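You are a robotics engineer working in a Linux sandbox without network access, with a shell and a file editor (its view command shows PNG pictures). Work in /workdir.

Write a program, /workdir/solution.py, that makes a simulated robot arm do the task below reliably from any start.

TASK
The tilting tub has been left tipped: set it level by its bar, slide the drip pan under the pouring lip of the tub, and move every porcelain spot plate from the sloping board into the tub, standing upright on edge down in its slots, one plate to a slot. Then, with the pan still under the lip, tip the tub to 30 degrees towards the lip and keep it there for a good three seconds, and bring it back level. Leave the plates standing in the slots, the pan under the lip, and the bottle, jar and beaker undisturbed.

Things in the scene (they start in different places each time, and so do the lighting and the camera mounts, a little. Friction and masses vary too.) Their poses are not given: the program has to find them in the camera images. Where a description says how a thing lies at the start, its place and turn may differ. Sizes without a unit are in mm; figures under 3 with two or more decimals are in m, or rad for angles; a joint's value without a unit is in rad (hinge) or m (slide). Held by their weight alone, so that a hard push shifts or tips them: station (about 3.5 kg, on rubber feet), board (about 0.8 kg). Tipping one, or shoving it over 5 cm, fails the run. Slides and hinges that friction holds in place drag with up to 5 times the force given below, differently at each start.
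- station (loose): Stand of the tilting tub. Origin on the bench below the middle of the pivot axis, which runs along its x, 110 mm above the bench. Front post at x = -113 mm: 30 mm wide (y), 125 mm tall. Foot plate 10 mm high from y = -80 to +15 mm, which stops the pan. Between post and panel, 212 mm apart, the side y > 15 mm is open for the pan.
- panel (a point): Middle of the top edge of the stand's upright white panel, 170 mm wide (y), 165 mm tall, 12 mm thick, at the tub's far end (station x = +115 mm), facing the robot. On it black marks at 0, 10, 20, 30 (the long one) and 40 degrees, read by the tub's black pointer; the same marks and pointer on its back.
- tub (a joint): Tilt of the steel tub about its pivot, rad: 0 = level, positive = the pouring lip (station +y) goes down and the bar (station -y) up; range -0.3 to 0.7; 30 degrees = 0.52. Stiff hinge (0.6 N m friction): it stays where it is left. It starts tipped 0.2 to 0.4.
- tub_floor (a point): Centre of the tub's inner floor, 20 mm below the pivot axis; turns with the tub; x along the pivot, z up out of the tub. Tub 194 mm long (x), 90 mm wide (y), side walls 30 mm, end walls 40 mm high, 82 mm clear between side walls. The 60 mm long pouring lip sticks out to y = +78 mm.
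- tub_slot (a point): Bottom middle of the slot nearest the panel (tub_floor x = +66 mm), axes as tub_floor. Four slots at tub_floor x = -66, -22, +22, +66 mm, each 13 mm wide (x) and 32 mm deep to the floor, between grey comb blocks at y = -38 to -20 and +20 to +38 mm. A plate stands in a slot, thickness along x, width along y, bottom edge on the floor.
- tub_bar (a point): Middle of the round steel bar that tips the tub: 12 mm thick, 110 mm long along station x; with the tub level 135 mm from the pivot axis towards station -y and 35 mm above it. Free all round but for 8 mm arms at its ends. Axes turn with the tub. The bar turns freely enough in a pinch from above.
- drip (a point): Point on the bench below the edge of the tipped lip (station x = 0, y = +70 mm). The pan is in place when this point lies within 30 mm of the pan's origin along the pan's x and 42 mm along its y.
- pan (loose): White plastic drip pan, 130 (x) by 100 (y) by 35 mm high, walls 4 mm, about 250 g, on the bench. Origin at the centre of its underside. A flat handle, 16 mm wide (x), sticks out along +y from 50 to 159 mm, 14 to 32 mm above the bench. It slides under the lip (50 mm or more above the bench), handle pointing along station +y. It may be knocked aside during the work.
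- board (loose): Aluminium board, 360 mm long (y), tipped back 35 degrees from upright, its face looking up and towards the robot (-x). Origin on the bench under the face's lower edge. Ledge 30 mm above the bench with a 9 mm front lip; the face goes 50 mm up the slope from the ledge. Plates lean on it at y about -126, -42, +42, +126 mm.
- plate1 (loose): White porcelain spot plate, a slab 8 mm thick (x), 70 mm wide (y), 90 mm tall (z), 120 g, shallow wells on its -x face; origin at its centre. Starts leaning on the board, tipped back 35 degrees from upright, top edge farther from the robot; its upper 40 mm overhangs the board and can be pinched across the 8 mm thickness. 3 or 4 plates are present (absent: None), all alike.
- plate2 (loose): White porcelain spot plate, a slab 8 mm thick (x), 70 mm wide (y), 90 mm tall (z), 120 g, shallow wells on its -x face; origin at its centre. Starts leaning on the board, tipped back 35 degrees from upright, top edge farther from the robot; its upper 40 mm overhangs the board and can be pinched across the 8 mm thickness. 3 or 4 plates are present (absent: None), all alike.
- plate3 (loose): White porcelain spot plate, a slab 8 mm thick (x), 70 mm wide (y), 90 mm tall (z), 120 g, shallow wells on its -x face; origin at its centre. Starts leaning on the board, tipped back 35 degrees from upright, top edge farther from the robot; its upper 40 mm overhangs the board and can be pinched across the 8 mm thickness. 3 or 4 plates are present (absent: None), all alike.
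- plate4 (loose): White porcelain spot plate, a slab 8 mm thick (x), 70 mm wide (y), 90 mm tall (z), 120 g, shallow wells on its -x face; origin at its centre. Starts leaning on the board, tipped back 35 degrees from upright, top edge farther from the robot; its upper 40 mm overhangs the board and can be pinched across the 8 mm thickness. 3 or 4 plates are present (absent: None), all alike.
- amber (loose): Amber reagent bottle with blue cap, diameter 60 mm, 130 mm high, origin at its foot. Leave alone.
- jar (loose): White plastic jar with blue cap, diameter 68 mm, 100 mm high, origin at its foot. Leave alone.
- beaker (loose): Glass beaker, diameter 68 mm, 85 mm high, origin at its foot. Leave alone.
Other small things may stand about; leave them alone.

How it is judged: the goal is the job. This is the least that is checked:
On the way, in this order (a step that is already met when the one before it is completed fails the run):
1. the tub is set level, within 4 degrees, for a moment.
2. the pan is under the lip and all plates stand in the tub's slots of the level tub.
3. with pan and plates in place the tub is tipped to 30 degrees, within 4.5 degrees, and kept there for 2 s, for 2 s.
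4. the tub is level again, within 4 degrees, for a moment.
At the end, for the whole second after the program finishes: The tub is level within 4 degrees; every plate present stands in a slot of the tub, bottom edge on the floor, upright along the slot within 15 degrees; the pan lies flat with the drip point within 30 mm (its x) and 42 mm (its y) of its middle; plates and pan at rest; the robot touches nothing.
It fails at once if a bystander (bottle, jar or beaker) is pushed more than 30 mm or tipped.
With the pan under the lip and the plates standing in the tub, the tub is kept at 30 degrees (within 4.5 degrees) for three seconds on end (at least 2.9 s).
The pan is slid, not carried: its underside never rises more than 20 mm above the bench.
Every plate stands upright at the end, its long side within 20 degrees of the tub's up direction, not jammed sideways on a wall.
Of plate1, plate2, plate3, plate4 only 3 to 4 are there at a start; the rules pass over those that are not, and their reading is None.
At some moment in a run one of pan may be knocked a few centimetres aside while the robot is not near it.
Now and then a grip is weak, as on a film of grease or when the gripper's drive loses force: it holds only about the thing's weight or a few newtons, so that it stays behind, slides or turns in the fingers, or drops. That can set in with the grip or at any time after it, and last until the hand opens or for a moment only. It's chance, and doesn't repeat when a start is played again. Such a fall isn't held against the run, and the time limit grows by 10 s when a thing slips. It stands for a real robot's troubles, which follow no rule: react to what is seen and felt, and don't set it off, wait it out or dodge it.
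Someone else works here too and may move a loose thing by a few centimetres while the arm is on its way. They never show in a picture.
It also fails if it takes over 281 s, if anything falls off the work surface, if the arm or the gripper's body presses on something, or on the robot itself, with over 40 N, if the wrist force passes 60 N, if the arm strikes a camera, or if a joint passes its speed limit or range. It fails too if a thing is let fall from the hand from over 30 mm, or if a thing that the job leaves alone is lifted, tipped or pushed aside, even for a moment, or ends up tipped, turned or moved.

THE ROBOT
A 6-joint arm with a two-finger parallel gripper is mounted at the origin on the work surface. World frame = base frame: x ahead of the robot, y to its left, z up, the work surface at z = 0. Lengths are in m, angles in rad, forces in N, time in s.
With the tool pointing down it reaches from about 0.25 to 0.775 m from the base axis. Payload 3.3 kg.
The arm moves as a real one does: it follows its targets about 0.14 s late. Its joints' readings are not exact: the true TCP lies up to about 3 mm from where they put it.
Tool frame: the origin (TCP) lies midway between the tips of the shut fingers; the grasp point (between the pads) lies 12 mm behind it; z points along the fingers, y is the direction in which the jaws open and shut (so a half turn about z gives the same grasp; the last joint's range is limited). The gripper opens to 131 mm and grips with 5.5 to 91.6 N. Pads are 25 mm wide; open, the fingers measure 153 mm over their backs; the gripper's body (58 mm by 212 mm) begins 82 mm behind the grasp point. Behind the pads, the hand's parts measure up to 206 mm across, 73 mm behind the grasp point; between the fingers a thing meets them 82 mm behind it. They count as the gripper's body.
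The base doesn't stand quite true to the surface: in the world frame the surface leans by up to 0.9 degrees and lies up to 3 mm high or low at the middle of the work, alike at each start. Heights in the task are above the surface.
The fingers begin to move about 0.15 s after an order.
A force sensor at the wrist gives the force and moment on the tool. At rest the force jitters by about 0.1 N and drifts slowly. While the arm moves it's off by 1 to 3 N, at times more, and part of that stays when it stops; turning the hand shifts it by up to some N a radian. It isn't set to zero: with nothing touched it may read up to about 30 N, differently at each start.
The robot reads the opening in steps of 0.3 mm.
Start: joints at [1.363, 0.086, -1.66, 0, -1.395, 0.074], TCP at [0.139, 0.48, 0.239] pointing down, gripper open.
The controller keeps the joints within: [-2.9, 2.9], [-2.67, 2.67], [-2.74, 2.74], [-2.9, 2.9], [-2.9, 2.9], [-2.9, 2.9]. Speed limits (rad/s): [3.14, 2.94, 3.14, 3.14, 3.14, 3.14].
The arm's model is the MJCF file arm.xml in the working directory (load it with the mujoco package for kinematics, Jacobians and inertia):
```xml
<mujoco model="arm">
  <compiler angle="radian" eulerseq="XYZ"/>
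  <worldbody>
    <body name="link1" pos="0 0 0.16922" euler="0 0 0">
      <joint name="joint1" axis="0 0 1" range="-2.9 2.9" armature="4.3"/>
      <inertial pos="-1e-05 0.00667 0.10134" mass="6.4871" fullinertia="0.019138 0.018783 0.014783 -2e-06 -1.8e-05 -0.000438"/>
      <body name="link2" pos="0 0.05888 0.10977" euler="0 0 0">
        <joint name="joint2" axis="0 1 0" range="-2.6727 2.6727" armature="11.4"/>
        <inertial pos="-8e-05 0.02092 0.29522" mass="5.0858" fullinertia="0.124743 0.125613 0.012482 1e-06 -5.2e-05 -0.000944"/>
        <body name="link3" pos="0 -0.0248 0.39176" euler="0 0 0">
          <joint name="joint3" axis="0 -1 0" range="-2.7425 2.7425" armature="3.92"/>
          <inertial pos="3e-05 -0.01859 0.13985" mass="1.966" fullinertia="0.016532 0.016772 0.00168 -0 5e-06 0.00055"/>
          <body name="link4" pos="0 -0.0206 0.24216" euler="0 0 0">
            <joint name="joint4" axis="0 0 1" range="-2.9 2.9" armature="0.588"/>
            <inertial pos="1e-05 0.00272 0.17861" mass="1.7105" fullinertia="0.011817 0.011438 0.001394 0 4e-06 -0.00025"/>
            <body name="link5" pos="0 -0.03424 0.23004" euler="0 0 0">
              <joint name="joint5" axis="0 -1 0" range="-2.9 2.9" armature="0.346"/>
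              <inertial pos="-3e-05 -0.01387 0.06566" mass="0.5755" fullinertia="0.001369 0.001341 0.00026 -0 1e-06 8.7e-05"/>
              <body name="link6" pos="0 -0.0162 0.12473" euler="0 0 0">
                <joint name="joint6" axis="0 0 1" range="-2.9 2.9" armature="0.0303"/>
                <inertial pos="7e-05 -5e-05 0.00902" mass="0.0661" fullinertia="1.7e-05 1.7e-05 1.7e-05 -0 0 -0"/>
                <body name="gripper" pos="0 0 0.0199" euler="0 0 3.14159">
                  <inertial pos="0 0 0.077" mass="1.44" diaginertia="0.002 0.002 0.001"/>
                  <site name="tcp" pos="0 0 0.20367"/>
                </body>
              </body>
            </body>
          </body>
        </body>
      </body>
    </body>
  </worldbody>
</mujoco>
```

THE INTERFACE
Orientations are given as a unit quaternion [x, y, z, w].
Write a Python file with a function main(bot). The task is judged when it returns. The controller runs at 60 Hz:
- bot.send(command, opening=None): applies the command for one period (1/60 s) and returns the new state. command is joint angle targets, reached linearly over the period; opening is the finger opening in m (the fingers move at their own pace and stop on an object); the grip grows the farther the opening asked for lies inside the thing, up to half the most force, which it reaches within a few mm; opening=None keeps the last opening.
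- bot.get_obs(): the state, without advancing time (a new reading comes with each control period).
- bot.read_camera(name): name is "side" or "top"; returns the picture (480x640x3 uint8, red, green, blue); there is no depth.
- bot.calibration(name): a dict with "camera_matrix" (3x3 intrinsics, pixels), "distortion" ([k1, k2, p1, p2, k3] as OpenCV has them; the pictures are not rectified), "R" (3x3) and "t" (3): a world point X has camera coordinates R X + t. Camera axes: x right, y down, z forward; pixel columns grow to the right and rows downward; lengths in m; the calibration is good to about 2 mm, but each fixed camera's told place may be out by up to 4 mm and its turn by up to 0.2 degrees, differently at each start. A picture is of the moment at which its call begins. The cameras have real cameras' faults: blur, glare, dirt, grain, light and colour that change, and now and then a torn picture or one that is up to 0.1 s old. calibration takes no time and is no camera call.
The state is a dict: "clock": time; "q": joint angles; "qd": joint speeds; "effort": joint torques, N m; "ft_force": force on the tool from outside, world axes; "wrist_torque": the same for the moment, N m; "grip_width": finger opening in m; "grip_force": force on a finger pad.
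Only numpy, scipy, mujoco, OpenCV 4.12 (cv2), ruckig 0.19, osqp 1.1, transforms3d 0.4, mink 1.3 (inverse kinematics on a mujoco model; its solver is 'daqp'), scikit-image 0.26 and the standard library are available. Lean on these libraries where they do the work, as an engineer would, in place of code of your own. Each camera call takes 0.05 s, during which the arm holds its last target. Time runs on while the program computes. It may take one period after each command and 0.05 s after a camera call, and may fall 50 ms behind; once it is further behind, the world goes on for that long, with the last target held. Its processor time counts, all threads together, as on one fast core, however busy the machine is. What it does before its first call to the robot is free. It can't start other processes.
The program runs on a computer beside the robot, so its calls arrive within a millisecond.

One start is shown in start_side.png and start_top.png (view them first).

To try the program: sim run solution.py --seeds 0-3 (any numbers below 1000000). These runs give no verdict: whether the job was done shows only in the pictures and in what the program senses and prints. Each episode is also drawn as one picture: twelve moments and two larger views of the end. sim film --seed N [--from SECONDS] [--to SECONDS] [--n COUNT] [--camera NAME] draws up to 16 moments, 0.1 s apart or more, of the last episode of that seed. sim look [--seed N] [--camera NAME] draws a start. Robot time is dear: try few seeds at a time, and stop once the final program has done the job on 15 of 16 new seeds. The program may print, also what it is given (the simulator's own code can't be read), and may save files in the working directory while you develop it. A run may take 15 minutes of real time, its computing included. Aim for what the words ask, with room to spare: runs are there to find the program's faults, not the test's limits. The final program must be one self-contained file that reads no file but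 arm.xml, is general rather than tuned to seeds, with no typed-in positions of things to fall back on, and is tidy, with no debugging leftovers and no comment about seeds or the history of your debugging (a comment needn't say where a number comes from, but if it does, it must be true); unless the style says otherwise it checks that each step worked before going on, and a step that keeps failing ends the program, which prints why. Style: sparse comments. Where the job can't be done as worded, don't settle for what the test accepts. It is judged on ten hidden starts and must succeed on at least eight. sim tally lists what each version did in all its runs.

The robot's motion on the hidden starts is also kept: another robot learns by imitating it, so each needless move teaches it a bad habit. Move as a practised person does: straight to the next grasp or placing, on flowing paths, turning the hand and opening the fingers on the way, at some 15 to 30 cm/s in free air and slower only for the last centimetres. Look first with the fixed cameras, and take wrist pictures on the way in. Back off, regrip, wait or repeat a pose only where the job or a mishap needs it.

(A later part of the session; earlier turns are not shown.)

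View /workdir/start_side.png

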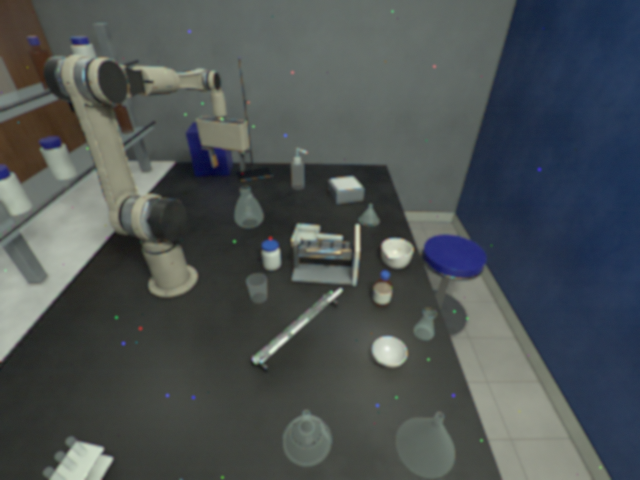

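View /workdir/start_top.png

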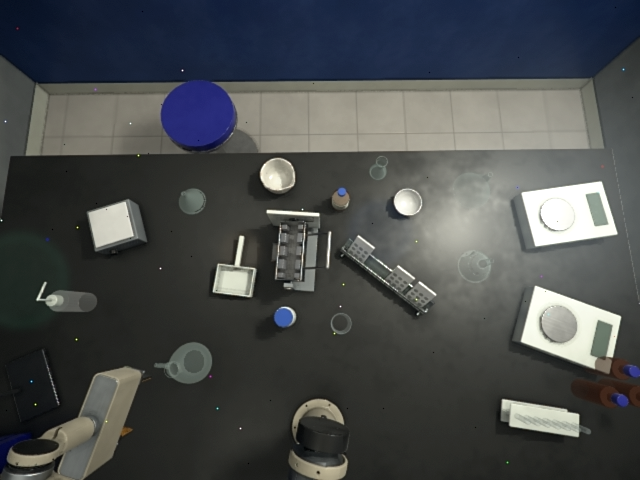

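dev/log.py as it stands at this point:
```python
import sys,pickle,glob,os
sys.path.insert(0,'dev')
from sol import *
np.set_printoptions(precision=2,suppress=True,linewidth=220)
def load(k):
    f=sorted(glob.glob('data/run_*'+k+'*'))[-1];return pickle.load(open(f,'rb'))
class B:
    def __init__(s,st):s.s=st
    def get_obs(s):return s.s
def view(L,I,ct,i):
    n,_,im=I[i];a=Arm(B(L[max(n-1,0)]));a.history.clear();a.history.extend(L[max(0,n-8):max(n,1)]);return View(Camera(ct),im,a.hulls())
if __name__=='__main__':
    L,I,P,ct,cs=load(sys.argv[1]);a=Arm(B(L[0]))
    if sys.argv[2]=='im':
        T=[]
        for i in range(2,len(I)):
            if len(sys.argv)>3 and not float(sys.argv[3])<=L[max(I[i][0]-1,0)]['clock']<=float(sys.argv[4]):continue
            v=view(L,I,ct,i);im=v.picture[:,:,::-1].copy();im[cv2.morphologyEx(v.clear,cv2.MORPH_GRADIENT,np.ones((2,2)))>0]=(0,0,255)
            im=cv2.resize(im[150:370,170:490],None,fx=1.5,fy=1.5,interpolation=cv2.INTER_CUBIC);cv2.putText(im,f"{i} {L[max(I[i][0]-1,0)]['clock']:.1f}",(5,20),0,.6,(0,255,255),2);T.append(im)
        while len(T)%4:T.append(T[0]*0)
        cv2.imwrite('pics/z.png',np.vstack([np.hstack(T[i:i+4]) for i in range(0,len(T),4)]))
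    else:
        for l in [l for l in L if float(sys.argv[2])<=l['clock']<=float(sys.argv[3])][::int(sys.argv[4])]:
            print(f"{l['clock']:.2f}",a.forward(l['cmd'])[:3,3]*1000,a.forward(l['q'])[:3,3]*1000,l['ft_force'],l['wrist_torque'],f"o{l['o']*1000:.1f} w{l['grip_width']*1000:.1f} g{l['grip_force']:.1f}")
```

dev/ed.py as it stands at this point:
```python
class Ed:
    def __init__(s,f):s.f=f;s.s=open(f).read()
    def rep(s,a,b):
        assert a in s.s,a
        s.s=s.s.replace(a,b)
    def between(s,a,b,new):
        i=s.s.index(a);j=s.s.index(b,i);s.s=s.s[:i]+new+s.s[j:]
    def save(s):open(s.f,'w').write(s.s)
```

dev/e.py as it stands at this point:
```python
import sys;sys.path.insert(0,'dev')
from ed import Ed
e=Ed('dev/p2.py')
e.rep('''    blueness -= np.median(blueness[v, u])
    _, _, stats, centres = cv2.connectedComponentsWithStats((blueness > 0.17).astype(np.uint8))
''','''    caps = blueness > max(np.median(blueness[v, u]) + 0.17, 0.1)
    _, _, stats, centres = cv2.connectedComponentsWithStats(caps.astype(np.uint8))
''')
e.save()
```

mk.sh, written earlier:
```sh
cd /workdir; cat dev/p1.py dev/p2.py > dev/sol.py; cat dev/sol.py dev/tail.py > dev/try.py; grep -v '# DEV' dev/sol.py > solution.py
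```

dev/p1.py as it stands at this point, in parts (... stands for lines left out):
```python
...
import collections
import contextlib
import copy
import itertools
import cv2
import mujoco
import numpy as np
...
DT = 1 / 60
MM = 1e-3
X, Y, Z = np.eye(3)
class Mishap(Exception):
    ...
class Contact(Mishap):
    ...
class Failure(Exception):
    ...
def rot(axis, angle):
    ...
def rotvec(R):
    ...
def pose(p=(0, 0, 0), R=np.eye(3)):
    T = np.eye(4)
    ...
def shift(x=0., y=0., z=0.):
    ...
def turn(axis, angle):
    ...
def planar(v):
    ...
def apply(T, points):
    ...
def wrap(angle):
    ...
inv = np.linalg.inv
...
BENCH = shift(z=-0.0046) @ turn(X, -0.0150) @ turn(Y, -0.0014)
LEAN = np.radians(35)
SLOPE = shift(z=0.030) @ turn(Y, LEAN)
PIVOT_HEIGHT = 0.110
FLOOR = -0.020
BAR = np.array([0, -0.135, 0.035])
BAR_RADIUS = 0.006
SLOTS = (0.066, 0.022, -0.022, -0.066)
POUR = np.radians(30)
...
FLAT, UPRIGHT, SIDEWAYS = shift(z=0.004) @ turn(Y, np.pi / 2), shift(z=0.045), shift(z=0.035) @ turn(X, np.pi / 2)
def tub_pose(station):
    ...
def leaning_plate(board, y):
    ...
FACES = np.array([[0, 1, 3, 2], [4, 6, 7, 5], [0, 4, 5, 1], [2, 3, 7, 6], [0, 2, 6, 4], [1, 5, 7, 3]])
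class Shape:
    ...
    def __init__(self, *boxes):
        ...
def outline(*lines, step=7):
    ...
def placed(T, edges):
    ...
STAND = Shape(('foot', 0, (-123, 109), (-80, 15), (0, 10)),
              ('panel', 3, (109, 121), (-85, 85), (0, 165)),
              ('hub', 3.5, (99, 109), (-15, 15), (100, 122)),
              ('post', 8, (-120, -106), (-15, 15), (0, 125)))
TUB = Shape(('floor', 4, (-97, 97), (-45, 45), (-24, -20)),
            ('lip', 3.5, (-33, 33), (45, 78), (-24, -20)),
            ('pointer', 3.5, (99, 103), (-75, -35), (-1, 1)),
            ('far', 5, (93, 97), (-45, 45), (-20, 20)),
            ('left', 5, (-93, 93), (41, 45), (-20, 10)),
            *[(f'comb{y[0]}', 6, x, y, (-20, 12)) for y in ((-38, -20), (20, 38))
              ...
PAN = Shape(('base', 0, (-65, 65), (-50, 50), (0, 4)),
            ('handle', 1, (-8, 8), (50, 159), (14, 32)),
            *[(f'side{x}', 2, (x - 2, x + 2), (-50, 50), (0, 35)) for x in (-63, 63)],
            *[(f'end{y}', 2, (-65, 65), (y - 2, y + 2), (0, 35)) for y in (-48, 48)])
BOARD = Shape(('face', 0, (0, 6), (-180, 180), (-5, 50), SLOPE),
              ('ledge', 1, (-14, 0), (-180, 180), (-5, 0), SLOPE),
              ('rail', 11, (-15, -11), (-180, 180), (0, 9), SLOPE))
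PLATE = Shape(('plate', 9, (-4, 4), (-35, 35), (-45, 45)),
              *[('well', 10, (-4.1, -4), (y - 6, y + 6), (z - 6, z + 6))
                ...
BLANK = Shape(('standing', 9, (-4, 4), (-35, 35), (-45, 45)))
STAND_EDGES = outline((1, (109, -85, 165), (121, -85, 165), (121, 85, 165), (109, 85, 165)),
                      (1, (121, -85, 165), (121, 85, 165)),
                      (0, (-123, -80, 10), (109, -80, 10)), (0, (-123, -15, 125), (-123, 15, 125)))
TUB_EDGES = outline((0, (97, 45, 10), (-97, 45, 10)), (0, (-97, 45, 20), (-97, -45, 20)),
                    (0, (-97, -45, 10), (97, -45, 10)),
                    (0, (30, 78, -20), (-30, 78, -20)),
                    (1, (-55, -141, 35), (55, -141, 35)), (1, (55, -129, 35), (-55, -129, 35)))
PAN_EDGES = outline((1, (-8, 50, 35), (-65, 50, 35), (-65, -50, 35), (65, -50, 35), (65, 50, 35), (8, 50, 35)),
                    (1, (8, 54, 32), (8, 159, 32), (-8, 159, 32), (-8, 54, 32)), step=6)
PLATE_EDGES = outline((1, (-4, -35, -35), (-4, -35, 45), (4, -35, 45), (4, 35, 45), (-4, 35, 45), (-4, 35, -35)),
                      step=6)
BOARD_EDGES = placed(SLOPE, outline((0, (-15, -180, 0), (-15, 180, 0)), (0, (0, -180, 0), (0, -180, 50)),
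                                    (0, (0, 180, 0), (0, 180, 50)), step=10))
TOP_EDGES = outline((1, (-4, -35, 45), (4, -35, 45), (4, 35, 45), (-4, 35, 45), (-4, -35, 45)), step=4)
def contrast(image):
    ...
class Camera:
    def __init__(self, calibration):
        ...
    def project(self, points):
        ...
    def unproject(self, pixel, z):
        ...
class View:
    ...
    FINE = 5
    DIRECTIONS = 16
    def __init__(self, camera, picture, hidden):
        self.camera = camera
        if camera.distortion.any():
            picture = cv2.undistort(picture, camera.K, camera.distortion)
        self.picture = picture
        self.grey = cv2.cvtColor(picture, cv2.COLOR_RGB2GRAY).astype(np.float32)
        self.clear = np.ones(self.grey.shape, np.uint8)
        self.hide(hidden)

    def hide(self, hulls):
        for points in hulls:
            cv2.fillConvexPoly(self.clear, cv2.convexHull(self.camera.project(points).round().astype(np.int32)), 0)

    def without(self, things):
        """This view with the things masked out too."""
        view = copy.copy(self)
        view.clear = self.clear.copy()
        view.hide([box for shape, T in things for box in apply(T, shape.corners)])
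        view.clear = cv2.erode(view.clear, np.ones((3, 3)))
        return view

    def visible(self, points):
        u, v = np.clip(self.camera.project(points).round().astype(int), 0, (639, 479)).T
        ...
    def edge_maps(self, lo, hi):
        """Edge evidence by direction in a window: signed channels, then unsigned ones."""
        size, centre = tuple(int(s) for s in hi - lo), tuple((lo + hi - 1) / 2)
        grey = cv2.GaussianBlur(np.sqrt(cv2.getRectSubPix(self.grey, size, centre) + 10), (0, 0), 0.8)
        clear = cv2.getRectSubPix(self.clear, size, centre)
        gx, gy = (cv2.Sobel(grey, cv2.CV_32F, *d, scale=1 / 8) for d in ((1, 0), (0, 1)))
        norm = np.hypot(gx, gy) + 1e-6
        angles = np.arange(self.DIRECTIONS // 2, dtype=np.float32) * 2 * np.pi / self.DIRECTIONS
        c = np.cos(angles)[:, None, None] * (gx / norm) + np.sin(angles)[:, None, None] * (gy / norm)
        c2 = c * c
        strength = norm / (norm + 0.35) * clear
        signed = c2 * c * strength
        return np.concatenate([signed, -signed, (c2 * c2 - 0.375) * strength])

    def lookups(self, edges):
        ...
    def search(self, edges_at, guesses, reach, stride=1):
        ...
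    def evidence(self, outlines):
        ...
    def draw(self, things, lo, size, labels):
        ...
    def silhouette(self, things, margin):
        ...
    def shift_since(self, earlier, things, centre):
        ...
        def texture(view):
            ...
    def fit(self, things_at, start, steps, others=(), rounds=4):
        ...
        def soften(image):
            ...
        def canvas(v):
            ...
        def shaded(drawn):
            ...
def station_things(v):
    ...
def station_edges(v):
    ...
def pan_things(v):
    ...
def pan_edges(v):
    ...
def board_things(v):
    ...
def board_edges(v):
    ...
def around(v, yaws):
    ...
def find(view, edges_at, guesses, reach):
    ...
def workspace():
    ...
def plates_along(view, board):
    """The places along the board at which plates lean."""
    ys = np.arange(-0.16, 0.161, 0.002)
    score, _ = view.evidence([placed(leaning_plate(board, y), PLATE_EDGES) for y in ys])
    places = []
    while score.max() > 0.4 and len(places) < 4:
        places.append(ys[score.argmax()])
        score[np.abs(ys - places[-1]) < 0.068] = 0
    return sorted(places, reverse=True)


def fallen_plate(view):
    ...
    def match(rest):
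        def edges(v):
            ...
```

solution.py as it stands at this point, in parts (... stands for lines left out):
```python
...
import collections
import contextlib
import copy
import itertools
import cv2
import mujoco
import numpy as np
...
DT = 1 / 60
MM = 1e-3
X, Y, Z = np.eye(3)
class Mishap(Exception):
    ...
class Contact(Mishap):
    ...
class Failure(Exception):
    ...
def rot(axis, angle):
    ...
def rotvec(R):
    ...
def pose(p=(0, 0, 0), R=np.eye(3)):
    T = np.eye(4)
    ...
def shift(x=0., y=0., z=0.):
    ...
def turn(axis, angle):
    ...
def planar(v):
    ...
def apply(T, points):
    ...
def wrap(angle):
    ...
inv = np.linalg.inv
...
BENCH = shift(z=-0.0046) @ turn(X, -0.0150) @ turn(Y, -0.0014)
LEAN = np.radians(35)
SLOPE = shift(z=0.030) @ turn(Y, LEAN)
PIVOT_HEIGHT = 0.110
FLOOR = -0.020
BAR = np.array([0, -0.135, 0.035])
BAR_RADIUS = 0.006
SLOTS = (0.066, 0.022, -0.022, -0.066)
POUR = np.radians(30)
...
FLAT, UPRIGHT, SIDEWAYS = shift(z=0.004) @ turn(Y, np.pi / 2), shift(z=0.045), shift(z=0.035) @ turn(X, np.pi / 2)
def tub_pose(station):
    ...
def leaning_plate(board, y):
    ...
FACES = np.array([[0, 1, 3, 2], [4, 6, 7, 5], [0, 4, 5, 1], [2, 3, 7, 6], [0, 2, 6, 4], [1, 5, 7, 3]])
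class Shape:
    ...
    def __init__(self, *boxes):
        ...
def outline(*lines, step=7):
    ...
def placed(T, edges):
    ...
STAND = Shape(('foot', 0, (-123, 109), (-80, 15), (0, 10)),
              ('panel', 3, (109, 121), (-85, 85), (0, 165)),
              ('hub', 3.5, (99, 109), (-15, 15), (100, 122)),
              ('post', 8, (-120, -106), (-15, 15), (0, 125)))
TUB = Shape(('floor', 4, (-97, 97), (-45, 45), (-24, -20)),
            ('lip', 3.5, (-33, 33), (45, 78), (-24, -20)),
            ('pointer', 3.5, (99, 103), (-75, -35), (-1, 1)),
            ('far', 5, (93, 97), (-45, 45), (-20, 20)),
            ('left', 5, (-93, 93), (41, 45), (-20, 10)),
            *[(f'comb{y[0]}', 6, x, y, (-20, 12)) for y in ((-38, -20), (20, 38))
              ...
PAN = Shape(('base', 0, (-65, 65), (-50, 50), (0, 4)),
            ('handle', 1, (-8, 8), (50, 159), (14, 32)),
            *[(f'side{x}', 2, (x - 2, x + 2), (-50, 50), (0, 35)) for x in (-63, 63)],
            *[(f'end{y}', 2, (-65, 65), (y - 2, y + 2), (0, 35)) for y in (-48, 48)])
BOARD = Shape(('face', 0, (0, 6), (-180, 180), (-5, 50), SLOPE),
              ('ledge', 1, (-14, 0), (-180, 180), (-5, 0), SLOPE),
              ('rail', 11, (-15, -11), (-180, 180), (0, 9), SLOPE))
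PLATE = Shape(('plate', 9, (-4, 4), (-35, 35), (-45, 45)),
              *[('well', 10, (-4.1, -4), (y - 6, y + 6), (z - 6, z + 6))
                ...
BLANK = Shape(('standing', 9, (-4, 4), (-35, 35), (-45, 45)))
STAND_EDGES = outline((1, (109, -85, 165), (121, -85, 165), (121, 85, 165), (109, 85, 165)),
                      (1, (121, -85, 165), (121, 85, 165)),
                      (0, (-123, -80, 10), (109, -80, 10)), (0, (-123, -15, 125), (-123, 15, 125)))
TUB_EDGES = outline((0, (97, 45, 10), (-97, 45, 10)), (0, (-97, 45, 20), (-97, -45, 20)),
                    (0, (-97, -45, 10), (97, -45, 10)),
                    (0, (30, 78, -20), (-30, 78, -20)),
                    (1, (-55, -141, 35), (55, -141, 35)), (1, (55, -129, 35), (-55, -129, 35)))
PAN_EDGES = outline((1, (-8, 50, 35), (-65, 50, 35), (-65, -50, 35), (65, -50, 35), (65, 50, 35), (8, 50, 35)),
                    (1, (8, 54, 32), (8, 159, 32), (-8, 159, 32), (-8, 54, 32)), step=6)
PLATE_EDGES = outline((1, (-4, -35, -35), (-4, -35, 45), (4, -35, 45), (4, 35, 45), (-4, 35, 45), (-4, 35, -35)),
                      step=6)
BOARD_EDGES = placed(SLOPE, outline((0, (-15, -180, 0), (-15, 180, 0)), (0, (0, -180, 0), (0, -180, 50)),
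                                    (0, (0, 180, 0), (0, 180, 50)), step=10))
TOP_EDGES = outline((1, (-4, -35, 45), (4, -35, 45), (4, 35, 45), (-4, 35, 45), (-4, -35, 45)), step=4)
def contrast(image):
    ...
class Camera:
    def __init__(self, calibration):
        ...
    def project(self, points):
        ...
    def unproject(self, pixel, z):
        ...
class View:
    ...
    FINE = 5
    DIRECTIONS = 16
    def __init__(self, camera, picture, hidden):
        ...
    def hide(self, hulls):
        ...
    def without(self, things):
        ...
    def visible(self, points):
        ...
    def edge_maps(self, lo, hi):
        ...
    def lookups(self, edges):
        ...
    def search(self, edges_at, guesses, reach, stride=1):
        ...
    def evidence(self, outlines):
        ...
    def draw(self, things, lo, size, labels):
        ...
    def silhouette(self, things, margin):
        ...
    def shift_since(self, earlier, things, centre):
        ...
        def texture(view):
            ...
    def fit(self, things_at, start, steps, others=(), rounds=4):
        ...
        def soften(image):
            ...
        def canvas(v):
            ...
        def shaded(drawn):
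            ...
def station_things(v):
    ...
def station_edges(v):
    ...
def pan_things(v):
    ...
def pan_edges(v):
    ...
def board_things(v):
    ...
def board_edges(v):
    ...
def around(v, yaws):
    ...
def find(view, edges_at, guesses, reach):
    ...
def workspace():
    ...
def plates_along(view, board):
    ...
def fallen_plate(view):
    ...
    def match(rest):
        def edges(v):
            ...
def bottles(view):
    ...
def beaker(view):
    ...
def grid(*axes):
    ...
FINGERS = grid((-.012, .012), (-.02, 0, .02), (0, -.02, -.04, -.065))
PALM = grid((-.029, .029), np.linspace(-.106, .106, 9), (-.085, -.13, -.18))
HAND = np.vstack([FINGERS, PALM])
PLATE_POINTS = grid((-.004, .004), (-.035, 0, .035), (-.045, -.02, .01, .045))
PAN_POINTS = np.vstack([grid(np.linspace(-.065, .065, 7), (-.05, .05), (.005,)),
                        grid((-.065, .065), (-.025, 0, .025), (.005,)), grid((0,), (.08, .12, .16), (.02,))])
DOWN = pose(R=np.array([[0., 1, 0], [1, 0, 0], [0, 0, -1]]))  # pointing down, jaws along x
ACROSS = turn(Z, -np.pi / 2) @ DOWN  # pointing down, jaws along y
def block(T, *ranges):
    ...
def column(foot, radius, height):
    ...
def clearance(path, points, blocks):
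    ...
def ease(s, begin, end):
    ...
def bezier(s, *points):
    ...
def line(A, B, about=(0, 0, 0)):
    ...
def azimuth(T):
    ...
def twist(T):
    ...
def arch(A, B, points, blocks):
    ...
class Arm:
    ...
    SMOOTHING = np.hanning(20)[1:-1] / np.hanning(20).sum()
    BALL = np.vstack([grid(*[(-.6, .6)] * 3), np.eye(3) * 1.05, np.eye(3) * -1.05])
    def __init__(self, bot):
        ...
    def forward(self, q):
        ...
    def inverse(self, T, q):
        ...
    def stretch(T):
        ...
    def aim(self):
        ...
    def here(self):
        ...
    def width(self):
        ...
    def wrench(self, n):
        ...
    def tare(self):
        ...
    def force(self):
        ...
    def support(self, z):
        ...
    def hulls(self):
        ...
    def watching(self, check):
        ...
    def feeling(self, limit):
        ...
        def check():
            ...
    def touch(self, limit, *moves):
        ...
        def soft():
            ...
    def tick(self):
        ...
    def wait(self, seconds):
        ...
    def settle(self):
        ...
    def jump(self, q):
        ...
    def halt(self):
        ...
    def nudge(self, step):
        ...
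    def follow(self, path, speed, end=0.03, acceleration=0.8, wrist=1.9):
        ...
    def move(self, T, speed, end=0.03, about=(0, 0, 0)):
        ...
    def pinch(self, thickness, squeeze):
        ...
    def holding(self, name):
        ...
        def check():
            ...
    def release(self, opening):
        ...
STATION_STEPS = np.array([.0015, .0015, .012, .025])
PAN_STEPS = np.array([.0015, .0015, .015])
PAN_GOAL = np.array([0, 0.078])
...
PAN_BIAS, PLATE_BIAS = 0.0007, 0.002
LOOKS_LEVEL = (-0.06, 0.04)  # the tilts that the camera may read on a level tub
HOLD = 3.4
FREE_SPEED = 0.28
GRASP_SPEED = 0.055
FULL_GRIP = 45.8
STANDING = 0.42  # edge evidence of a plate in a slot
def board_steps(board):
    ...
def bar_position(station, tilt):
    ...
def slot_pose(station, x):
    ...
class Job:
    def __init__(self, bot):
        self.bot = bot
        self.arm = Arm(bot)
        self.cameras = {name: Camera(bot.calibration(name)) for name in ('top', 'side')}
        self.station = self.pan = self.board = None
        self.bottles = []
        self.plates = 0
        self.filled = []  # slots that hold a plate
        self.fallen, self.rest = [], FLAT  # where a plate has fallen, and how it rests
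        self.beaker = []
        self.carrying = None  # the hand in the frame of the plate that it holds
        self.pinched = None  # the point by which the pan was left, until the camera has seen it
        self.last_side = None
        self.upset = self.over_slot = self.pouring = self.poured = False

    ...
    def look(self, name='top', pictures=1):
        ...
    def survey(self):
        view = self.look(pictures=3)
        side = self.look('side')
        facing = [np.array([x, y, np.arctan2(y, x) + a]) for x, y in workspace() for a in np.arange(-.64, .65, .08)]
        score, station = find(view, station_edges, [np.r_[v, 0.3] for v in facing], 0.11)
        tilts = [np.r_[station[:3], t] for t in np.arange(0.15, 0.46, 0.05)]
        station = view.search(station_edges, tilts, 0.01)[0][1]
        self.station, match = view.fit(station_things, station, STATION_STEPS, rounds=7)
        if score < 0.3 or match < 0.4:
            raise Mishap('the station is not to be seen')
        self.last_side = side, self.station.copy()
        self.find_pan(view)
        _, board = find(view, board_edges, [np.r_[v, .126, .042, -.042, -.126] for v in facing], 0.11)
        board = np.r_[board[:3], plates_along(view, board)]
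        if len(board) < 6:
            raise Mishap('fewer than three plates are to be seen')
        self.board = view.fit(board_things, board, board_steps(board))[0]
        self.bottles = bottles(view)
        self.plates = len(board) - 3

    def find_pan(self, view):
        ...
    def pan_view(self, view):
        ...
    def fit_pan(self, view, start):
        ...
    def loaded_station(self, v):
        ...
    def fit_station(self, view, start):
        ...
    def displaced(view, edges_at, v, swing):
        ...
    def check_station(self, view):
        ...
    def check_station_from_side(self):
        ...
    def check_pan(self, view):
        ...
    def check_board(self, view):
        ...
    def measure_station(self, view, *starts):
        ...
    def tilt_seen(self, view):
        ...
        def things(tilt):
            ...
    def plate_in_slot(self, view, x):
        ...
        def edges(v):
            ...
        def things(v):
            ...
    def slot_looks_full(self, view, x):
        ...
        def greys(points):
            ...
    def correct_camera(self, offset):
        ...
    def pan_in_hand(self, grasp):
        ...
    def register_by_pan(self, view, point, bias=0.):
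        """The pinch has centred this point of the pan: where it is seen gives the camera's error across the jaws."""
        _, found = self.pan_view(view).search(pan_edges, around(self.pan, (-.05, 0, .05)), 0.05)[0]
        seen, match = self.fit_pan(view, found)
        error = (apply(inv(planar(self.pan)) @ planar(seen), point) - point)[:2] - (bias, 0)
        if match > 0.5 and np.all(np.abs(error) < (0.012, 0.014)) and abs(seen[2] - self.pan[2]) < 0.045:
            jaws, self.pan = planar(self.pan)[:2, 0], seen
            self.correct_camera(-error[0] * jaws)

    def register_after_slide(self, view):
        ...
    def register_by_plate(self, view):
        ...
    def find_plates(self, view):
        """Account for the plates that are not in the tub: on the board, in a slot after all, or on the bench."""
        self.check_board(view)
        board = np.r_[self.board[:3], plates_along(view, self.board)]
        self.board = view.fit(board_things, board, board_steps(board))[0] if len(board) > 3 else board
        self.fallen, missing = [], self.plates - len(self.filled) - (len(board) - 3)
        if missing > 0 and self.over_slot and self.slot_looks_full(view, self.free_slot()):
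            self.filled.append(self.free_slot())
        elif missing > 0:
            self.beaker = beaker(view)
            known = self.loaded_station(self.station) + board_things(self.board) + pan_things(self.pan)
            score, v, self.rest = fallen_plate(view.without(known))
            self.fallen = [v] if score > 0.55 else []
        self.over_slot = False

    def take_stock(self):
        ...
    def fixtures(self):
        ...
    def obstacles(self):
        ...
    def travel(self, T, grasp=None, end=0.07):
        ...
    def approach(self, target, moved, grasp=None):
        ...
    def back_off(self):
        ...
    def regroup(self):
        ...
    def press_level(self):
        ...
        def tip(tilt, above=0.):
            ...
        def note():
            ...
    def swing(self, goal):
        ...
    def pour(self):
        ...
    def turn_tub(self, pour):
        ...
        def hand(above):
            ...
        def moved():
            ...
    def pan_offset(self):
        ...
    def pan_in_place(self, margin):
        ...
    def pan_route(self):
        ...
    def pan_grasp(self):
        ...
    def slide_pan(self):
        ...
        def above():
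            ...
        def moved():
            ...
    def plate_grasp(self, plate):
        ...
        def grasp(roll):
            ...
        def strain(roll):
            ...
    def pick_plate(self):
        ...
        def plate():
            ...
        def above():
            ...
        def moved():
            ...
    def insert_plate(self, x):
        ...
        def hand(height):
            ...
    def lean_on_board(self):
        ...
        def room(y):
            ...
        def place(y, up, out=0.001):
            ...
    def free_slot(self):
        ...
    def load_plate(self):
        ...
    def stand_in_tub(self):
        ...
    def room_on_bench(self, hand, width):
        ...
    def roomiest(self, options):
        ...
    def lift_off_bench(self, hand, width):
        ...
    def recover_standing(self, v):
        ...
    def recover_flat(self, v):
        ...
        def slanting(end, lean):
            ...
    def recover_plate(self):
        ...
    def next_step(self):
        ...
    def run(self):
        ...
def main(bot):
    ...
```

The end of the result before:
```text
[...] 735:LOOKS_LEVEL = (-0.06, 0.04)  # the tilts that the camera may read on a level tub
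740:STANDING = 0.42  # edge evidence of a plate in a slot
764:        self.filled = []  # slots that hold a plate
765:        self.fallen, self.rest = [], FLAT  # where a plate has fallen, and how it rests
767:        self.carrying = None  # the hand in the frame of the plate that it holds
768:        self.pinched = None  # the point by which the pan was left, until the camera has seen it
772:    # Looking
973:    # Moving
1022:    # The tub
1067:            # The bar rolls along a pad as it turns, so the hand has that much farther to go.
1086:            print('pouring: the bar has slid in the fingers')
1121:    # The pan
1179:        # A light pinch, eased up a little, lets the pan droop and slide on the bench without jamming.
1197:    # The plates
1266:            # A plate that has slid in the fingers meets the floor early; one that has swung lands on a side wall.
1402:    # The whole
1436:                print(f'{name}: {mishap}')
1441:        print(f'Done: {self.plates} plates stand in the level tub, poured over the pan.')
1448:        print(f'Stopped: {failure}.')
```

```bash
cd /workdir && export OMP_NUM_THREADS=1; python dev/log.py 1062.42 im 14 28; python dev/log.py 1062.42 19 23 6; sim film --seed 28 --from 19.5 --to 23 --n 12 --camera side
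```

View /workdir/pics/z.png

```text
19.00 [ 582.03 -171.82  139.4 ] [ 579.5  -166.05  158.13] [-4.15  0.23  4.79] [-0.64 -1.06  0.14] o6.0 w7.9 g45.8
19.10 [ 583.95 -173.42  133.16] [ 580.17 -169.99  144.44] [-4.14  1.44  5.05] [-0.6  -1.13  0.11] o6.0 w7.9 g45.8
19.20 [ 586.45 -175.15  129.08] [ 582.17 -171.8   137.17] [-4.37  1.98  5.76] [-0.55 -1.05  0.07] o6.0 w7.9 g45.8
19.30 [ 588.97 -176.88  125.07] [ 585.42 -173.6   132.97] [-4.24  2.12  6.  ] [-0.53 -1.05  0.07] o6.0 w7.9 g45.8
19.40 [ 591.49 -178.61  121.07] [ 588.56 -175.65  128.39] [-4.15  1.5   5.49] [-0.54 -1.05  0.07] o6.0 w7.9 g45.8
19.50 [ 594.01 -180.34  117.07] [ 591.39 -177.69  123.23] [-4.27  1.46  5.42] [-0.53 -1.04  0.07] o6.0 w7.9 g45.8
19.60 [ 596.53 -182.07  113.06] [ 594.32 -179.71  118.21] [-4.38  1.97  5.44] [-0.53 -1.05  0.07] o6.0 w7.9 g45.8
19.70 [ 599.05 -183.8   109.06] [ 596.88 -181.59  113.89] [-4.37  2.02  5.65] [-0.53 -1.06  0.07] o6.0 w7.9 g45.8
19.80 [ 601.57 -185.53  105.05] [ 598.87 -183.29  110.16] [-4.44  2.16  5.84] [-0.52 -1.05  0.07] o6.0 w7.9 g45.8
19.90 [ 603.58 -186.91  101.24] [ 601.14 -185.    106.29] [-3.58  1.77  5.19] [-0.53 -1.05  0.08] o6.0 w7.9 g45.8
20.00 [ 603.57 -186.9    98.23] [ 603.17 -186.47  102.27] [-3.93  1.58  5.66] [-0.53 -1.07  0.07] o6.0 w7.9 g45.8
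20.10 [ 602.23 -185.99   95.74] [ 603.2  -186.83   99.19] [-4.21  1.95  4.41] [-0.57 -1.09  0.08] o6.0 w7.9 g45.8
20.20 [ 600.82 -185.01   93.28] [ 602.29 -186.54   96.83] [-3.86  1.85  5.81] [-0.52 -1.05  0.07] o6.0 w7.9 g45.8
20.30 [ 599.4  -184.04   90.82] [ 600.5  -185.68   92.26] [-4.23  1.98  5.21] [-0.54 -1.08  0.06] o6.0 w7.9 g45.8
20.40 [ 597.98 -183.06   88.37] [ 598.81 -184.97   90.21] [-4.41  2.2   5.94] [-0.53 -1.05  0.07] o6.0 w7.9 g45.8
20.50 [ 596.62 -182.13   86.01] [ 597.77 -184.49   88.85] [-4.28  1.82  5.94] [-0.52 -1.04  0.07] o6.0 w7.9 g45.8
20.60 [ 595.5  -181.36   84.08] [ 596.55 -183.94   86.99] [-3.99  1.85  5.93] [-0.53 -1.05  0.06] o6.0 w7.9 g45.8
20.70 [ 594.54 -180.71   82.43] [ 595.29 -183.35   84.93] [-4.56  1.99  5.97] [-0.55 -1.05  0.08] o6.0 w7.9 g45.8
20.80 [ 593.6  -180.06   80.79] [ 594.42 -182.28   83.09] [-4.35  1.72  5.84] [-0.54 -1.05  0.07] o6.0 w7.9 g45.8
20.90 [ 594.08 -181.67   82.24] [ 593.73 -181.25   81.82] [-2.94  1.26  8.67] [-0.48 -0.9   0.1 ] o6.0 w7.9 g45.8
21.00 [ 594.08 -181.67   82.24] [ 593.58 -181.15   81.86] [-3.48  1.42  7.02] [-0.54 -1.04  0.08] o6.0 w7.9 g45.8
21.10 [ 594.08 -181.67   82.24] [ 593.59 -181.15   81.86] [-3.81  1.6   6.61] [-0.54 -1.02  0.1 ] o19.9 w7.9 g45.8
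21.20 [ 594.08 -181.67   82.24] [ 593.95 -181.26   82.15] [-5.39  2.78  6.52] [-0.29 -0.72  0.11] o19.9 w7.9 g45.8
21.30 [ 594.1  -181.69   82.28] [ 594.64 -181.5    82.66] [-4.04  1.93  7.22] [-0.42 -0.89  0.07] o19.9 w17.3 g0.0
21.40 [ 594.88 -182.22   83.6 ] [ 595.1  -181.66   83.05] [-4.24  1.88  6.83] [-0.43 -0.92  0.07] o19.9 w19.6 g0.0
21.50 [ 597.2  -183.8    87.58] [ 595.36 -181.89   84.57] [-4.56  1.98  7.06] [-0.42 -0.88  0.07] o19.9 w19.9 g0.0
21.60 [ 600.5  -185.96   93.07] [ 597.1  -182.74   87.27] [-4.3   2.15  7.25] [-0.41 -0.87  0.08] o19.9 w19.9 g0.0
21.70 [ 605.29 -188.99  100.74] [ 599.4  -184.39   89.48] [-4.37  2.37  7.77] [-0.37 -0.86  0.06] o19.9 w19.9 g0.0
21.80 [ 610.46 -192.75  110.82] [ 604.31 -189.27   91.58] [-3.32  1.27  7.05] [-0.46 -0.94  0.08] o19.9 w19.9 g0.0
21.90 [ 612.43 -195.46  125.51] [ 608.05 -192.77  101.73] [-3.32  1.17  5.74] [-0.36 -0.81  0.07] o19.9 w19.9 g0.0
22.00 [ 607.93 -197.67  146.52] [ 609.26 -194.77  119.95] [-4.57  2.93  6.21] [-0.24 -0.68  0.06] o19.9 w19.9 g0.0
22.10 [ 596.32 -202.01  169.84] [ 607.7  -196.65  140.89] [-4.95  1.    8.21] [-0.26 -0.62  0.09] o19.9 w19.9 g0.0
22.20 [ 579.03 -208.46  190.47] [ 603.31 -199.01  160.51] [-2.07  2.45  7.81] [-0.18 -0.75  0.05] o19.9 w19.9 g0.0
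22.30 [ 558.23 -216.18  207.26] [ 589.19 -204.33  180.2 ] [-2.77  2.21  7.  ] [-0.21 -0.69  0.07] o19.9 w19.9 g0.0
22.40 [ 535.36 -224.62  220.85] [ 568.64 -211.34  198.83] [-3.85  1.6   7.54] [-0.22 -0.61  0.06] o19.9 w19.9 g0.0
22.50 [ 511.28 -233.49  231.91] [ 545.98 -219.5   214.57] [-4.92  2.79  7.74] [-0.25 -0.6   0.06] o19.9 w19.9 g0.0
22.60 [ 486.46 -242.63  240.97] [ 522.46 -228.41  227.2 ] [-3.93  2.51  8.24] [-0.24 -0.56  0.06] o19.9 w19.9 g0.0
22.70 [ 461.15 -251.92  248.4 ] [ 497.89 -237.59  237.43] [-4.14  1.67  8.29] [-0.25 -0.53  0.06] o19.9 w19.9 g0.0
22.80 [ 435.52 -261.34  254.46] [ 472.77 -246.94  245.75] [-4.79  1.44  7.87] [-0.26 -0.5   0.05] o19.9 w19.9 g0.0
22.90 [ 409.68 -270.83  259.34] [ 447.26 -256.43  252.53] [-4.65  0.71  7.63] [-0.24 -0.47  0.04] o19.9 w19.9 g0.0
23.00 [ 383.68 -280.38  263.16] [ 421.51 -266.    258.02] [-5.74  0.96  7.49] [-0.25 -0.42  0.03] o19.9 w19.9 g0.0
picture: /workdir/pics/part_1_28.png
```

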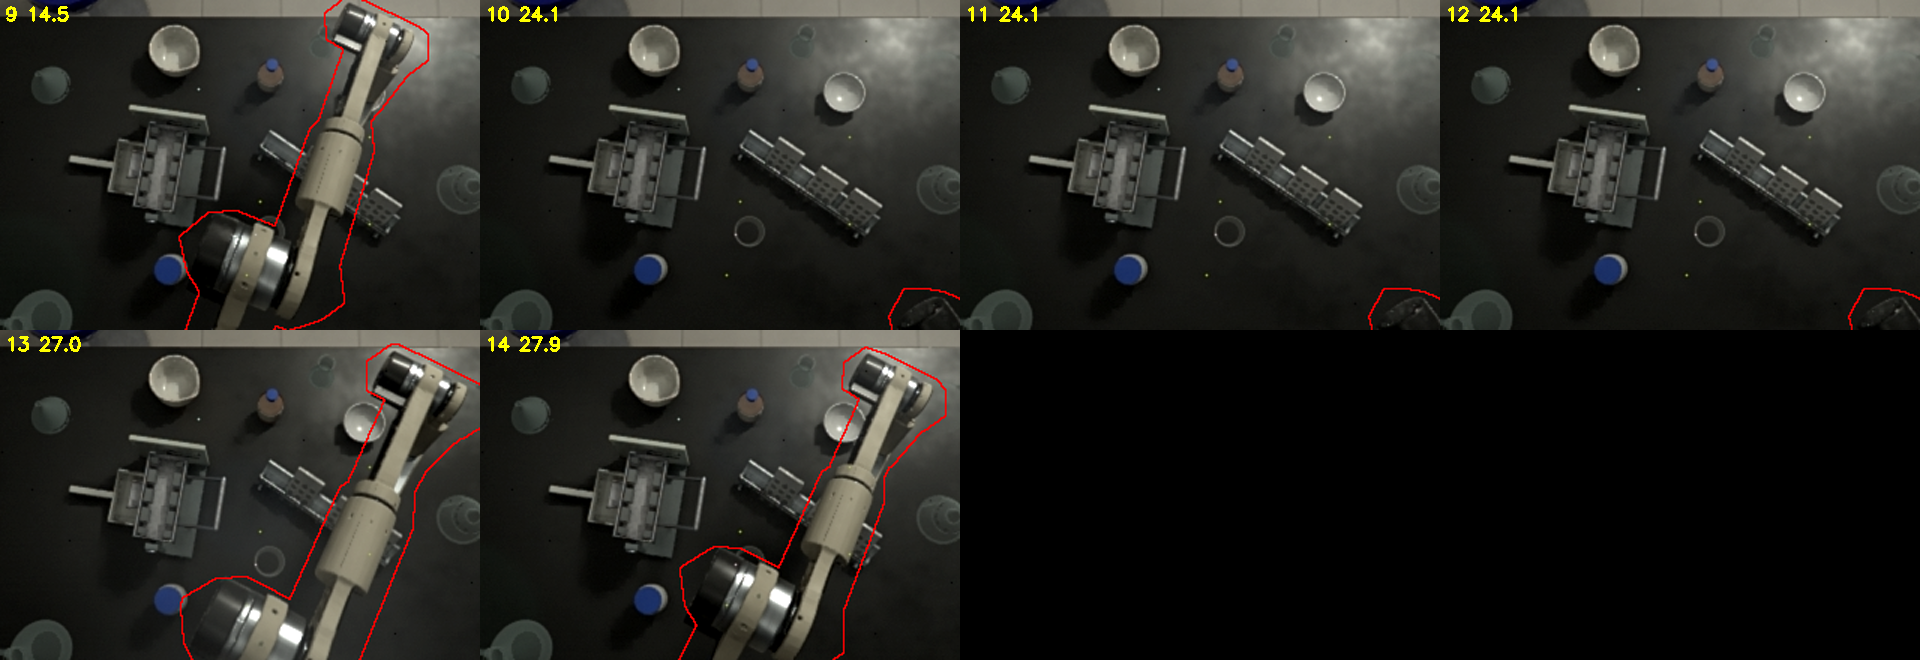

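```bash
cd /workdir && export OMP_NUM_THREADS=1; cat > dev/x5.py <<'E'
import sys;sys.path.insert(0,'dev')
from log import *
seen=set()
OVER=outline((1, (-4, -35, 15), (-4, -35, 45), (4, -35, 45), (4, 35, 45), (-4, 35, 45), (-4, 35, 15)),step=6)
RIM=outline((1, (-4, -35, 15), (-4, -35, 45), (4, -35, 45), (4, 35, 45), (-4, 35, 45), (-4, 35, 15)),(1,(-4,35,45),(-4,-35,45)),step=6)
def peaks(v,board,E):
    ys = np.arange(-0.16, 0.161, 0.002)
    score=np.max([v.evidence([placed(shift(*d*planar(board)[:2,0])@leaning_plate(board, y), E) for y in ys])[0] for d in D],0)
    out=[]
    for _ in range(4):
        out.append(score.max());y=ys[score.argmax()];score[np.abs(ys-y)<.068]=-1
    return np.array(out)
def go(f,L,I,ct,i,b=None):
    global D
    v=view(L,I,ct,i)
    facing = [np.array([x, y, np.arctan2(y, x) + a]) for x, y in workspace() for a in np.arange(-.64, .65, .08)]
    if b is None:_, b = find(v, board_edges, [np.r_[u, .126, .042, -.042, -.126] for u in facing], 0.11)
    D=[0];a=peaks(v,b,PLATE_EDGES);c=peaks(v,b,OVER)
    D=[-.003,0,.003];print(f[-11:],a,c,peaks(v,b,PLATE_EDGES),peaks(v,b,OVER))
for f in sorted(glob.glob('data/run_*'))[::-1]:
    try:L,I,P,ct,cs=pickle.load(open(f,'rb'))
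    except Exception: continue
    k=tuple(np.round(ct['t'],5))
    if k in seen or I[1][1]!='top':continue
    seen.add(k);go(f,L,I,ct,1)
L,I,P,ct,cs=load('1062.42');go('re',L,I,ct,11,np.array([0.525,-0.228,-0.603]))
E
python dev/x5.py
```

```text
1062.42.pkl [0.52 0.5  0.41 0.11] [0.64 0.6  0.6  0.01] [0.52 0.5  0.42 0.11] [0.64 0.61 0.61 0.03]
1003.75.pkl [0.83 0.82 0.81 0.8 ] [0.82 0.82 0.8  0.8 ] [0.83 0.82 0.81 0.8 ] [0.82 0.82 0.8  0.8 ]
0988.18.pkl [0.82 0.81 0.78 0.09] [ 0.84  0.81  0.81 -0.01] [0.82 0.81 0.78 0.09] [ 0.84  0.81  0.81 -0.01]
0965.72.pkl [0.82 0.8  0.79 0.12] [0.81 0.8  0.78 0.07] [0.82 0.8  0.79 0.14] [0.81 0.81 0.78 0.08]
0881.46.pkl [0.78 0.77 0.77 0.74] [0.79 0.77 0.77 0.76] [0.79 0.77 0.77 0.76] [0.8  0.79 0.78 0.77]
0878.23.pkl [0.83 0.81 0.8  0.77] [0.83 0.81 0.81 0.79] [0.83 0.81 0.8  0.79] [0.83 0.81 0.81 0.81]
0872.63.pkl [0.59 0.58 0.57 0.56] [0.69 0.69 0.64 0.64] [0.59 0.58 0.57 0.56] [0.69 0.69 0.64 0.64]
0864.30.pkl [0.76 0.73 0.63 0.1 ] [ 0.77  0.76  0.7  -0.01] [0.78 0.74 0.63 0.1 ] [ 0.78  0.77  0.7  -0.  ]
0592.82.pkl [0.71 0.64 0.62 0.04] [ 0.71  0.67  0.65 -0.08] [0.73 0.66 0.65 0.06] [ 0.74  0.72  0.72 -0.07]
0531.72.pkl [ 0.73  0.73  0.61 -0.  ] [ 0.8   0.75  0.64 -0.01] [0.73 0.73 0.61 0.03] [0.8  0.75 0.64 0.01]
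0474.88.pkl [0.78 0.76 0.74 0.58] [0.78 0.77 0.71 0.47] [0.78 0.76 0.74 0.58] [0.78 0.77 0.71 0.47]
0463.30.pkl [0.61 0.59 0.58 0.03] [ 0.63  0.63  0.57 -0.01] [0.61 0.59 0.58 0.03] [0.63 0.63 0.57 0.01]
0462.47.pkl [ 0.78  0.78  0.72 -0.  ] [ 0.79  0.77  0.71 -0.1 ] [ 0.81  0.8   0.75 -0.  ] [ 0.83  0.82  0.77 -0.09]
0457.34.pkl [0.64 0.63 0.54 0.13] [0.69 0.68 0.61 0.11] [0.65 0.63 0.54 0.14] [0.69 0.68 0.62 0.12]
0326.82.pkl [0.81 0.81 0.8  0.75] [0.83 0.82 0.81 0.74] [0.82 0.82 0.8  0.8 ] [0.83 0.82 0.81 0.81]
0167.39.pkl [0.81 0.81 0.78 0.76] [0.81 0.8  0.77 0.77] [0.81 0.81 0.78 0.76] [0.81 0.8  0.79 0.77]
0135.39.pkl [0.78 0.77 0.77 0.72] [0.79 0.78 0.77 0.73] [0.78 0.78 0.77 0.72] [0.79 0.78 0.77 0.77]
0132.00.pkl [0.77 0.76 0.72 0.62] [0.79 0.79 0.74 0.57] [0.77 0.76 0.73 0.67] [0.79 0.79 0.74 0.66]
0111.21.pkl [0.72 0.66 0.58 0.04] [ 0.72  0.65  0.64 -0.02] [0.75 0.69 0.58 0.04] [ 0.76  0.72  0.65 -0.01]
9862.09.pkl [0.82 0.82 0.82 0.74] [0.82 0.82 0.82 0.76] [0.82 0.82 0.82 0.77] [0.82 0.82 0.82 0.81]
9752.23.pkl [0.74 0.74 0.73 0.03] [ 0.76  0.76  0.74 -0.02] [0.77 0.75 0.74 0.04] [ 0.82  0.78  0.76 -0.  ]
9750.20.pkl [0.83 0.82 0.81 0.07] [ 0.84  0.81  0.8  -0.07] [0.83 0.82 0.81 0.1 ] [ 0.84  0.81  0.8  -0.04]
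9749.16.pkl [ 0.78  0.77  0.75 -0.01] [ 0.78  0.78  0.77 -0.1 ] [0.78 0.77 0.76 0.03] [ 0.78  0.78  0.78 -0.03]
9745.52.pkl [0.79 0.74 0.73 0.01] [ 0.81  0.75  0.72 -0.08] [0.79 0.77 0.75 0.02] [ 0.81  0.77  0.77 -0.05]
9559.07.pkl [0.8  0.8  0.8  0.79] [0.82 0.81 0.79 0.79] [0.82 0.8  0.8  0.79] [0.83 0.83 0.82 0.79]
9555.61.pkl [0.82 0.81 0.78 0.08] [ 0.82  0.8   0.77 -0.03] [0.82 0.81 0.8  0.08] [ 0.82  0.8   0.8  -0.03]
9543.80.pkl [0.85 0.85 0.81 0.13] [ 0.85  0.85  0.81 -0.01] [0.85 0.85 0.82 0.17] [0.85 0.85 0.83 0.02]
9079.48.pkl [0.8  0.8  0.79 0.75] [0.81 0.79 0.79 0.78] [0.82 0.81 0.8  0.77] [0.83 0.82 0.81 0.79]
re [0.5  0.44 0.37 0.07] [ 0.63  0.62  0.59 -0.03] [0.5  0.46 0.37 0.07] [ 0.63  0.62  0.59 -0.02]
```

```bash
cd /workdir && export OMP_NUM_THREADS=1; cat > dev/e.py <<'E'
import sys;sys.path.insert(0,'dev')
from ed import Ed
e=Ed('dev/p1.py')
e.rep('''    score, _ = view.evidence([placed(leaning_plate(board, y), PLATE_EDGES) for y in ys])
    places = []
    while score.max() > 0.4 and''','''    overhang = PLATE_EDGES[PLATE_EDGES[:, 2] > 0.015]
    score, _ = view.evidence([placed(leaning_plate(board, y), overhang) for y in ys])
    places = []
    while score.max() > 0.28 and''')
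e.rep('''        self.hide(hidden)

''','''        self.hide(hidden)
        self.background = None  # an earlier view, whose edges don't count

''')
e.rep('''    def without(self, things):
        """This view with the things masked out too."""
        view = copy.copy(self)
        view.clear = self.clear.copy()
''','''    def without(self, things, background=None):
        """This view with the things masked out too."""
        view = copy.copy(self)
        view.clear, view.background = self.clear.copy(), background
''')
e.rep('''        return np.concatenate([signed, -signed, (c2 * c2 - 0.375) * strength])
''','''        maps = np.concatenate([signed, -signed, (c2 * c2 - 0.375) * strength])
        return maps - self.background.edge_maps(lo, hi).clip(0) if self.background else maps
''')
e.save()
e=Ed('dev/p2.py')
e.rep("fallen_plate(view.without(known))","fallen_plate(view.without(known, self.first_view))")
e.rep("        self.last_side = None\n","        self.first_view = self.last_side = None\n")
e.rep("        self.last_side = side, self.station.copy()\n","        self.first_view, self.last_side = view, (side, self.station.copy())\n")
e.rep("if match > 0.5 and np.all(np.abs(error)","if match > 0.4 and np.all(np.abs(error)")
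e.save()
E
python dev/e.py; sh dev/mk.sh; cat > dev/x6.py <<'E'
import sys;sys.path.insert(0,'dev')
from log import *
import time
for f in sorted(glob.glob('data/run_*'))[-34:]:
    L,I,P,ct,cs=pickle.load(open(f,'rb'))
    for k,(t,a) in enumerate(P):
        if isinstance(a[0],str) and a[0]=='  lying':
            i=[k for k in range(len(I)) if I[k][1]=='top' and abs(L[max(I[k][0]-1,0)]['clock']-t)<.01][0]
            v=view(L,I,ct,i);v0=view(L,I,ct,1)
            st=P[0][1][0].copy();st[3]=0;st=v.fit(station_things,v.search(station_edges,[st],.05)[0][1],STATION_STEPS)[0]
            b=P[k+1][1][1];pan=np.r_[apply(planar(st),(0,.078,0))[:2],st[2]]
            known=station_things(st)+board_things(b)+pan_things(pan)
            t0=time.time();r=fallen_plate(v.without(known,v0));t1=time.time()-t0
            print(f[-11:],f'{a[1]:.2f}',a[2],'->',f'{r[0]:.2f}',r[1],r[2][2,3],f'{t1:.1f}s')
E
python dev/x6.py; cat > dev/x7.py <<'E'
import sys;sys.path.insert(0,'dev')
from log import *
seen=set()
for f in sorted(glob.glob('data/run_*'))[::-1]:
    try:L,I,P,ct,cs=pickle.load(open(f,'rb'))
    except Exception: continue
    k=tuple(np.round(ct['t'],5))
    if k in seen or I[1][1]!='top':continue
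    seen.add(k);v=view(L,I,ct,1)
    facing = [np.array([x, y, np.arctan2(y, x) + a]) for x, y in workspace() for a in np.arange(-.64, .65, .08)]
    s,st=find(v, station_edges, [np.r_[u, 0.3] for u in facing], 0.11)
    st = v.search(station_edges, [np.r_[st[:3], t] for t in np.arange(0.15, 0.46, 0.05)], 0.01)[0][1]
    st,m=v.fit(station_things, st, STATION_STEPS, rounds=7)
    beside = [np.r_[apply(planar(st), (x, y, 0))[:2], a] for x in (-.1, .1) for y in (.15, .35) for a in np.arange(0, 2 * np.pi, .12)]
    sp,_=find(v.without(station_things(st)), pan_edges, beside, 0.11)
    sb,b=find(v, board_edges, [np.r_[u, .126, .042, -.042, -.126] for u in facing], 0.11)
    print(f[-11:],f'{s:.2f} {m:.2f} {sp:.2f} {sb:.2f}',np.array(plates_along(v,b))*1000)
E
python dev/x7.py
```

```text
9852.17.pkl 0.68 [ 0.44 -0.18  1.26] -> 0.55 [0.51 0.28 3.07] 0.035 1.0s
1062.42.pkl 0.48 0.81 0.78 0.31 [  42.  -40. -126.]
1003.75.pkl 0.49 0.65 0.79 0.67 [ 126.   46.  -38. -128.]
0988.18.pkl 0.55 0.76 0.82 0.53 [124.  44. -40.]
0965.72.pkl 0.57 0.78 0.79 0.54 [128.  42. -44.]
0881.46.pkl 0.54 0.81 0.81 0.68 [ 126.   40.  -46. -124.]
0878.23.pkl 0.57 0.76 0.63 0.70 [ 126.   40.  -40. -124.]
0872.63.pkl 0.51 0.79 0.80 0.49 [ 126.   38.  -46. -126.]
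0864.30.pkl 0.47 0.78 0.78 0.50 [ 126.  -40. -124.]
0592.82.pkl 0.44 0.77 0.69 0.47 [ 126.  -40. -126.]
0531.72.pkl 0.53 0.80 0.81 0.49 [128.  42. -40.]
0474.88.pkl 0.54 0.79 0.76 0.59 [ 128.   42.  -38. -128.]
0463.30.pkl 0.52 0.82 0.76 0.39 [  42.  -48. -124.]
0462.47.pkl 0.56 0.74 0.77 0.52 [ 126.  -40. -130.]
0457.34.pkl 0.57 0.83 0.80 0.41 [  44.  -44. -128.]
0326.82.pkl 0.52 0.77 0.64 0.69 [ 128.   44.  -42. -130.]
0167.39.pkl 0.54 0.77 0.82 0.65 [ 124.   40.  -40. -124.]
0135.39.pkl 0.52 0.78 0.68 0.65 [ 130.   40.  -40. -126.]
0132.00.pkl 0.53 0.84 0.82 0.61 [ 130.   40.  -42. -128.]
0111.21.pkl 0.42 0.75 0.72 0.46 [ 128.  -44. -126.]
9862.09.pkl 0.54 0.81 0.74 0.70 [ 124.   44.  -40. -128.]
9752.23.pkl 0.51 0.76 0.78 0.52 [ 126.   42. -126.]
9750.20.pkl 0.52 0.73 0.75 0.55 [128.  40. -40.]
9749.16.pkl 0.43 0.76 0.80 0.50 [ 124.  -40. -130.]
9745.52.pkl 0.53 0.79 0.80 0.49 [ 126.   36. -122.]
9559.07.pkl 0.52 0.77 0.81 0.68 [ 126.   40.  -42. -124.]
9555.61.pkl 0.52 0.77 0.77 0.55 [ 126.   44. -124.]
9543.80.pkl 0.59 0.76 0.79 0.56 [128.  40. -44.]
9079.48.pkl 0.44 0.70 0.74 0.69 [ 128.   40.  -42. -124.]
Traceback (most recent call last):
  File "/workdir/dev/x6.py", line 11, in <module>
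    b=P[k+1][1][1];pan=np.r_[apply(planar(st),(0,.078,0))[:2],st[2]]
      ~~~~~~~~~^^^
IndexError: tuple index out of range
```

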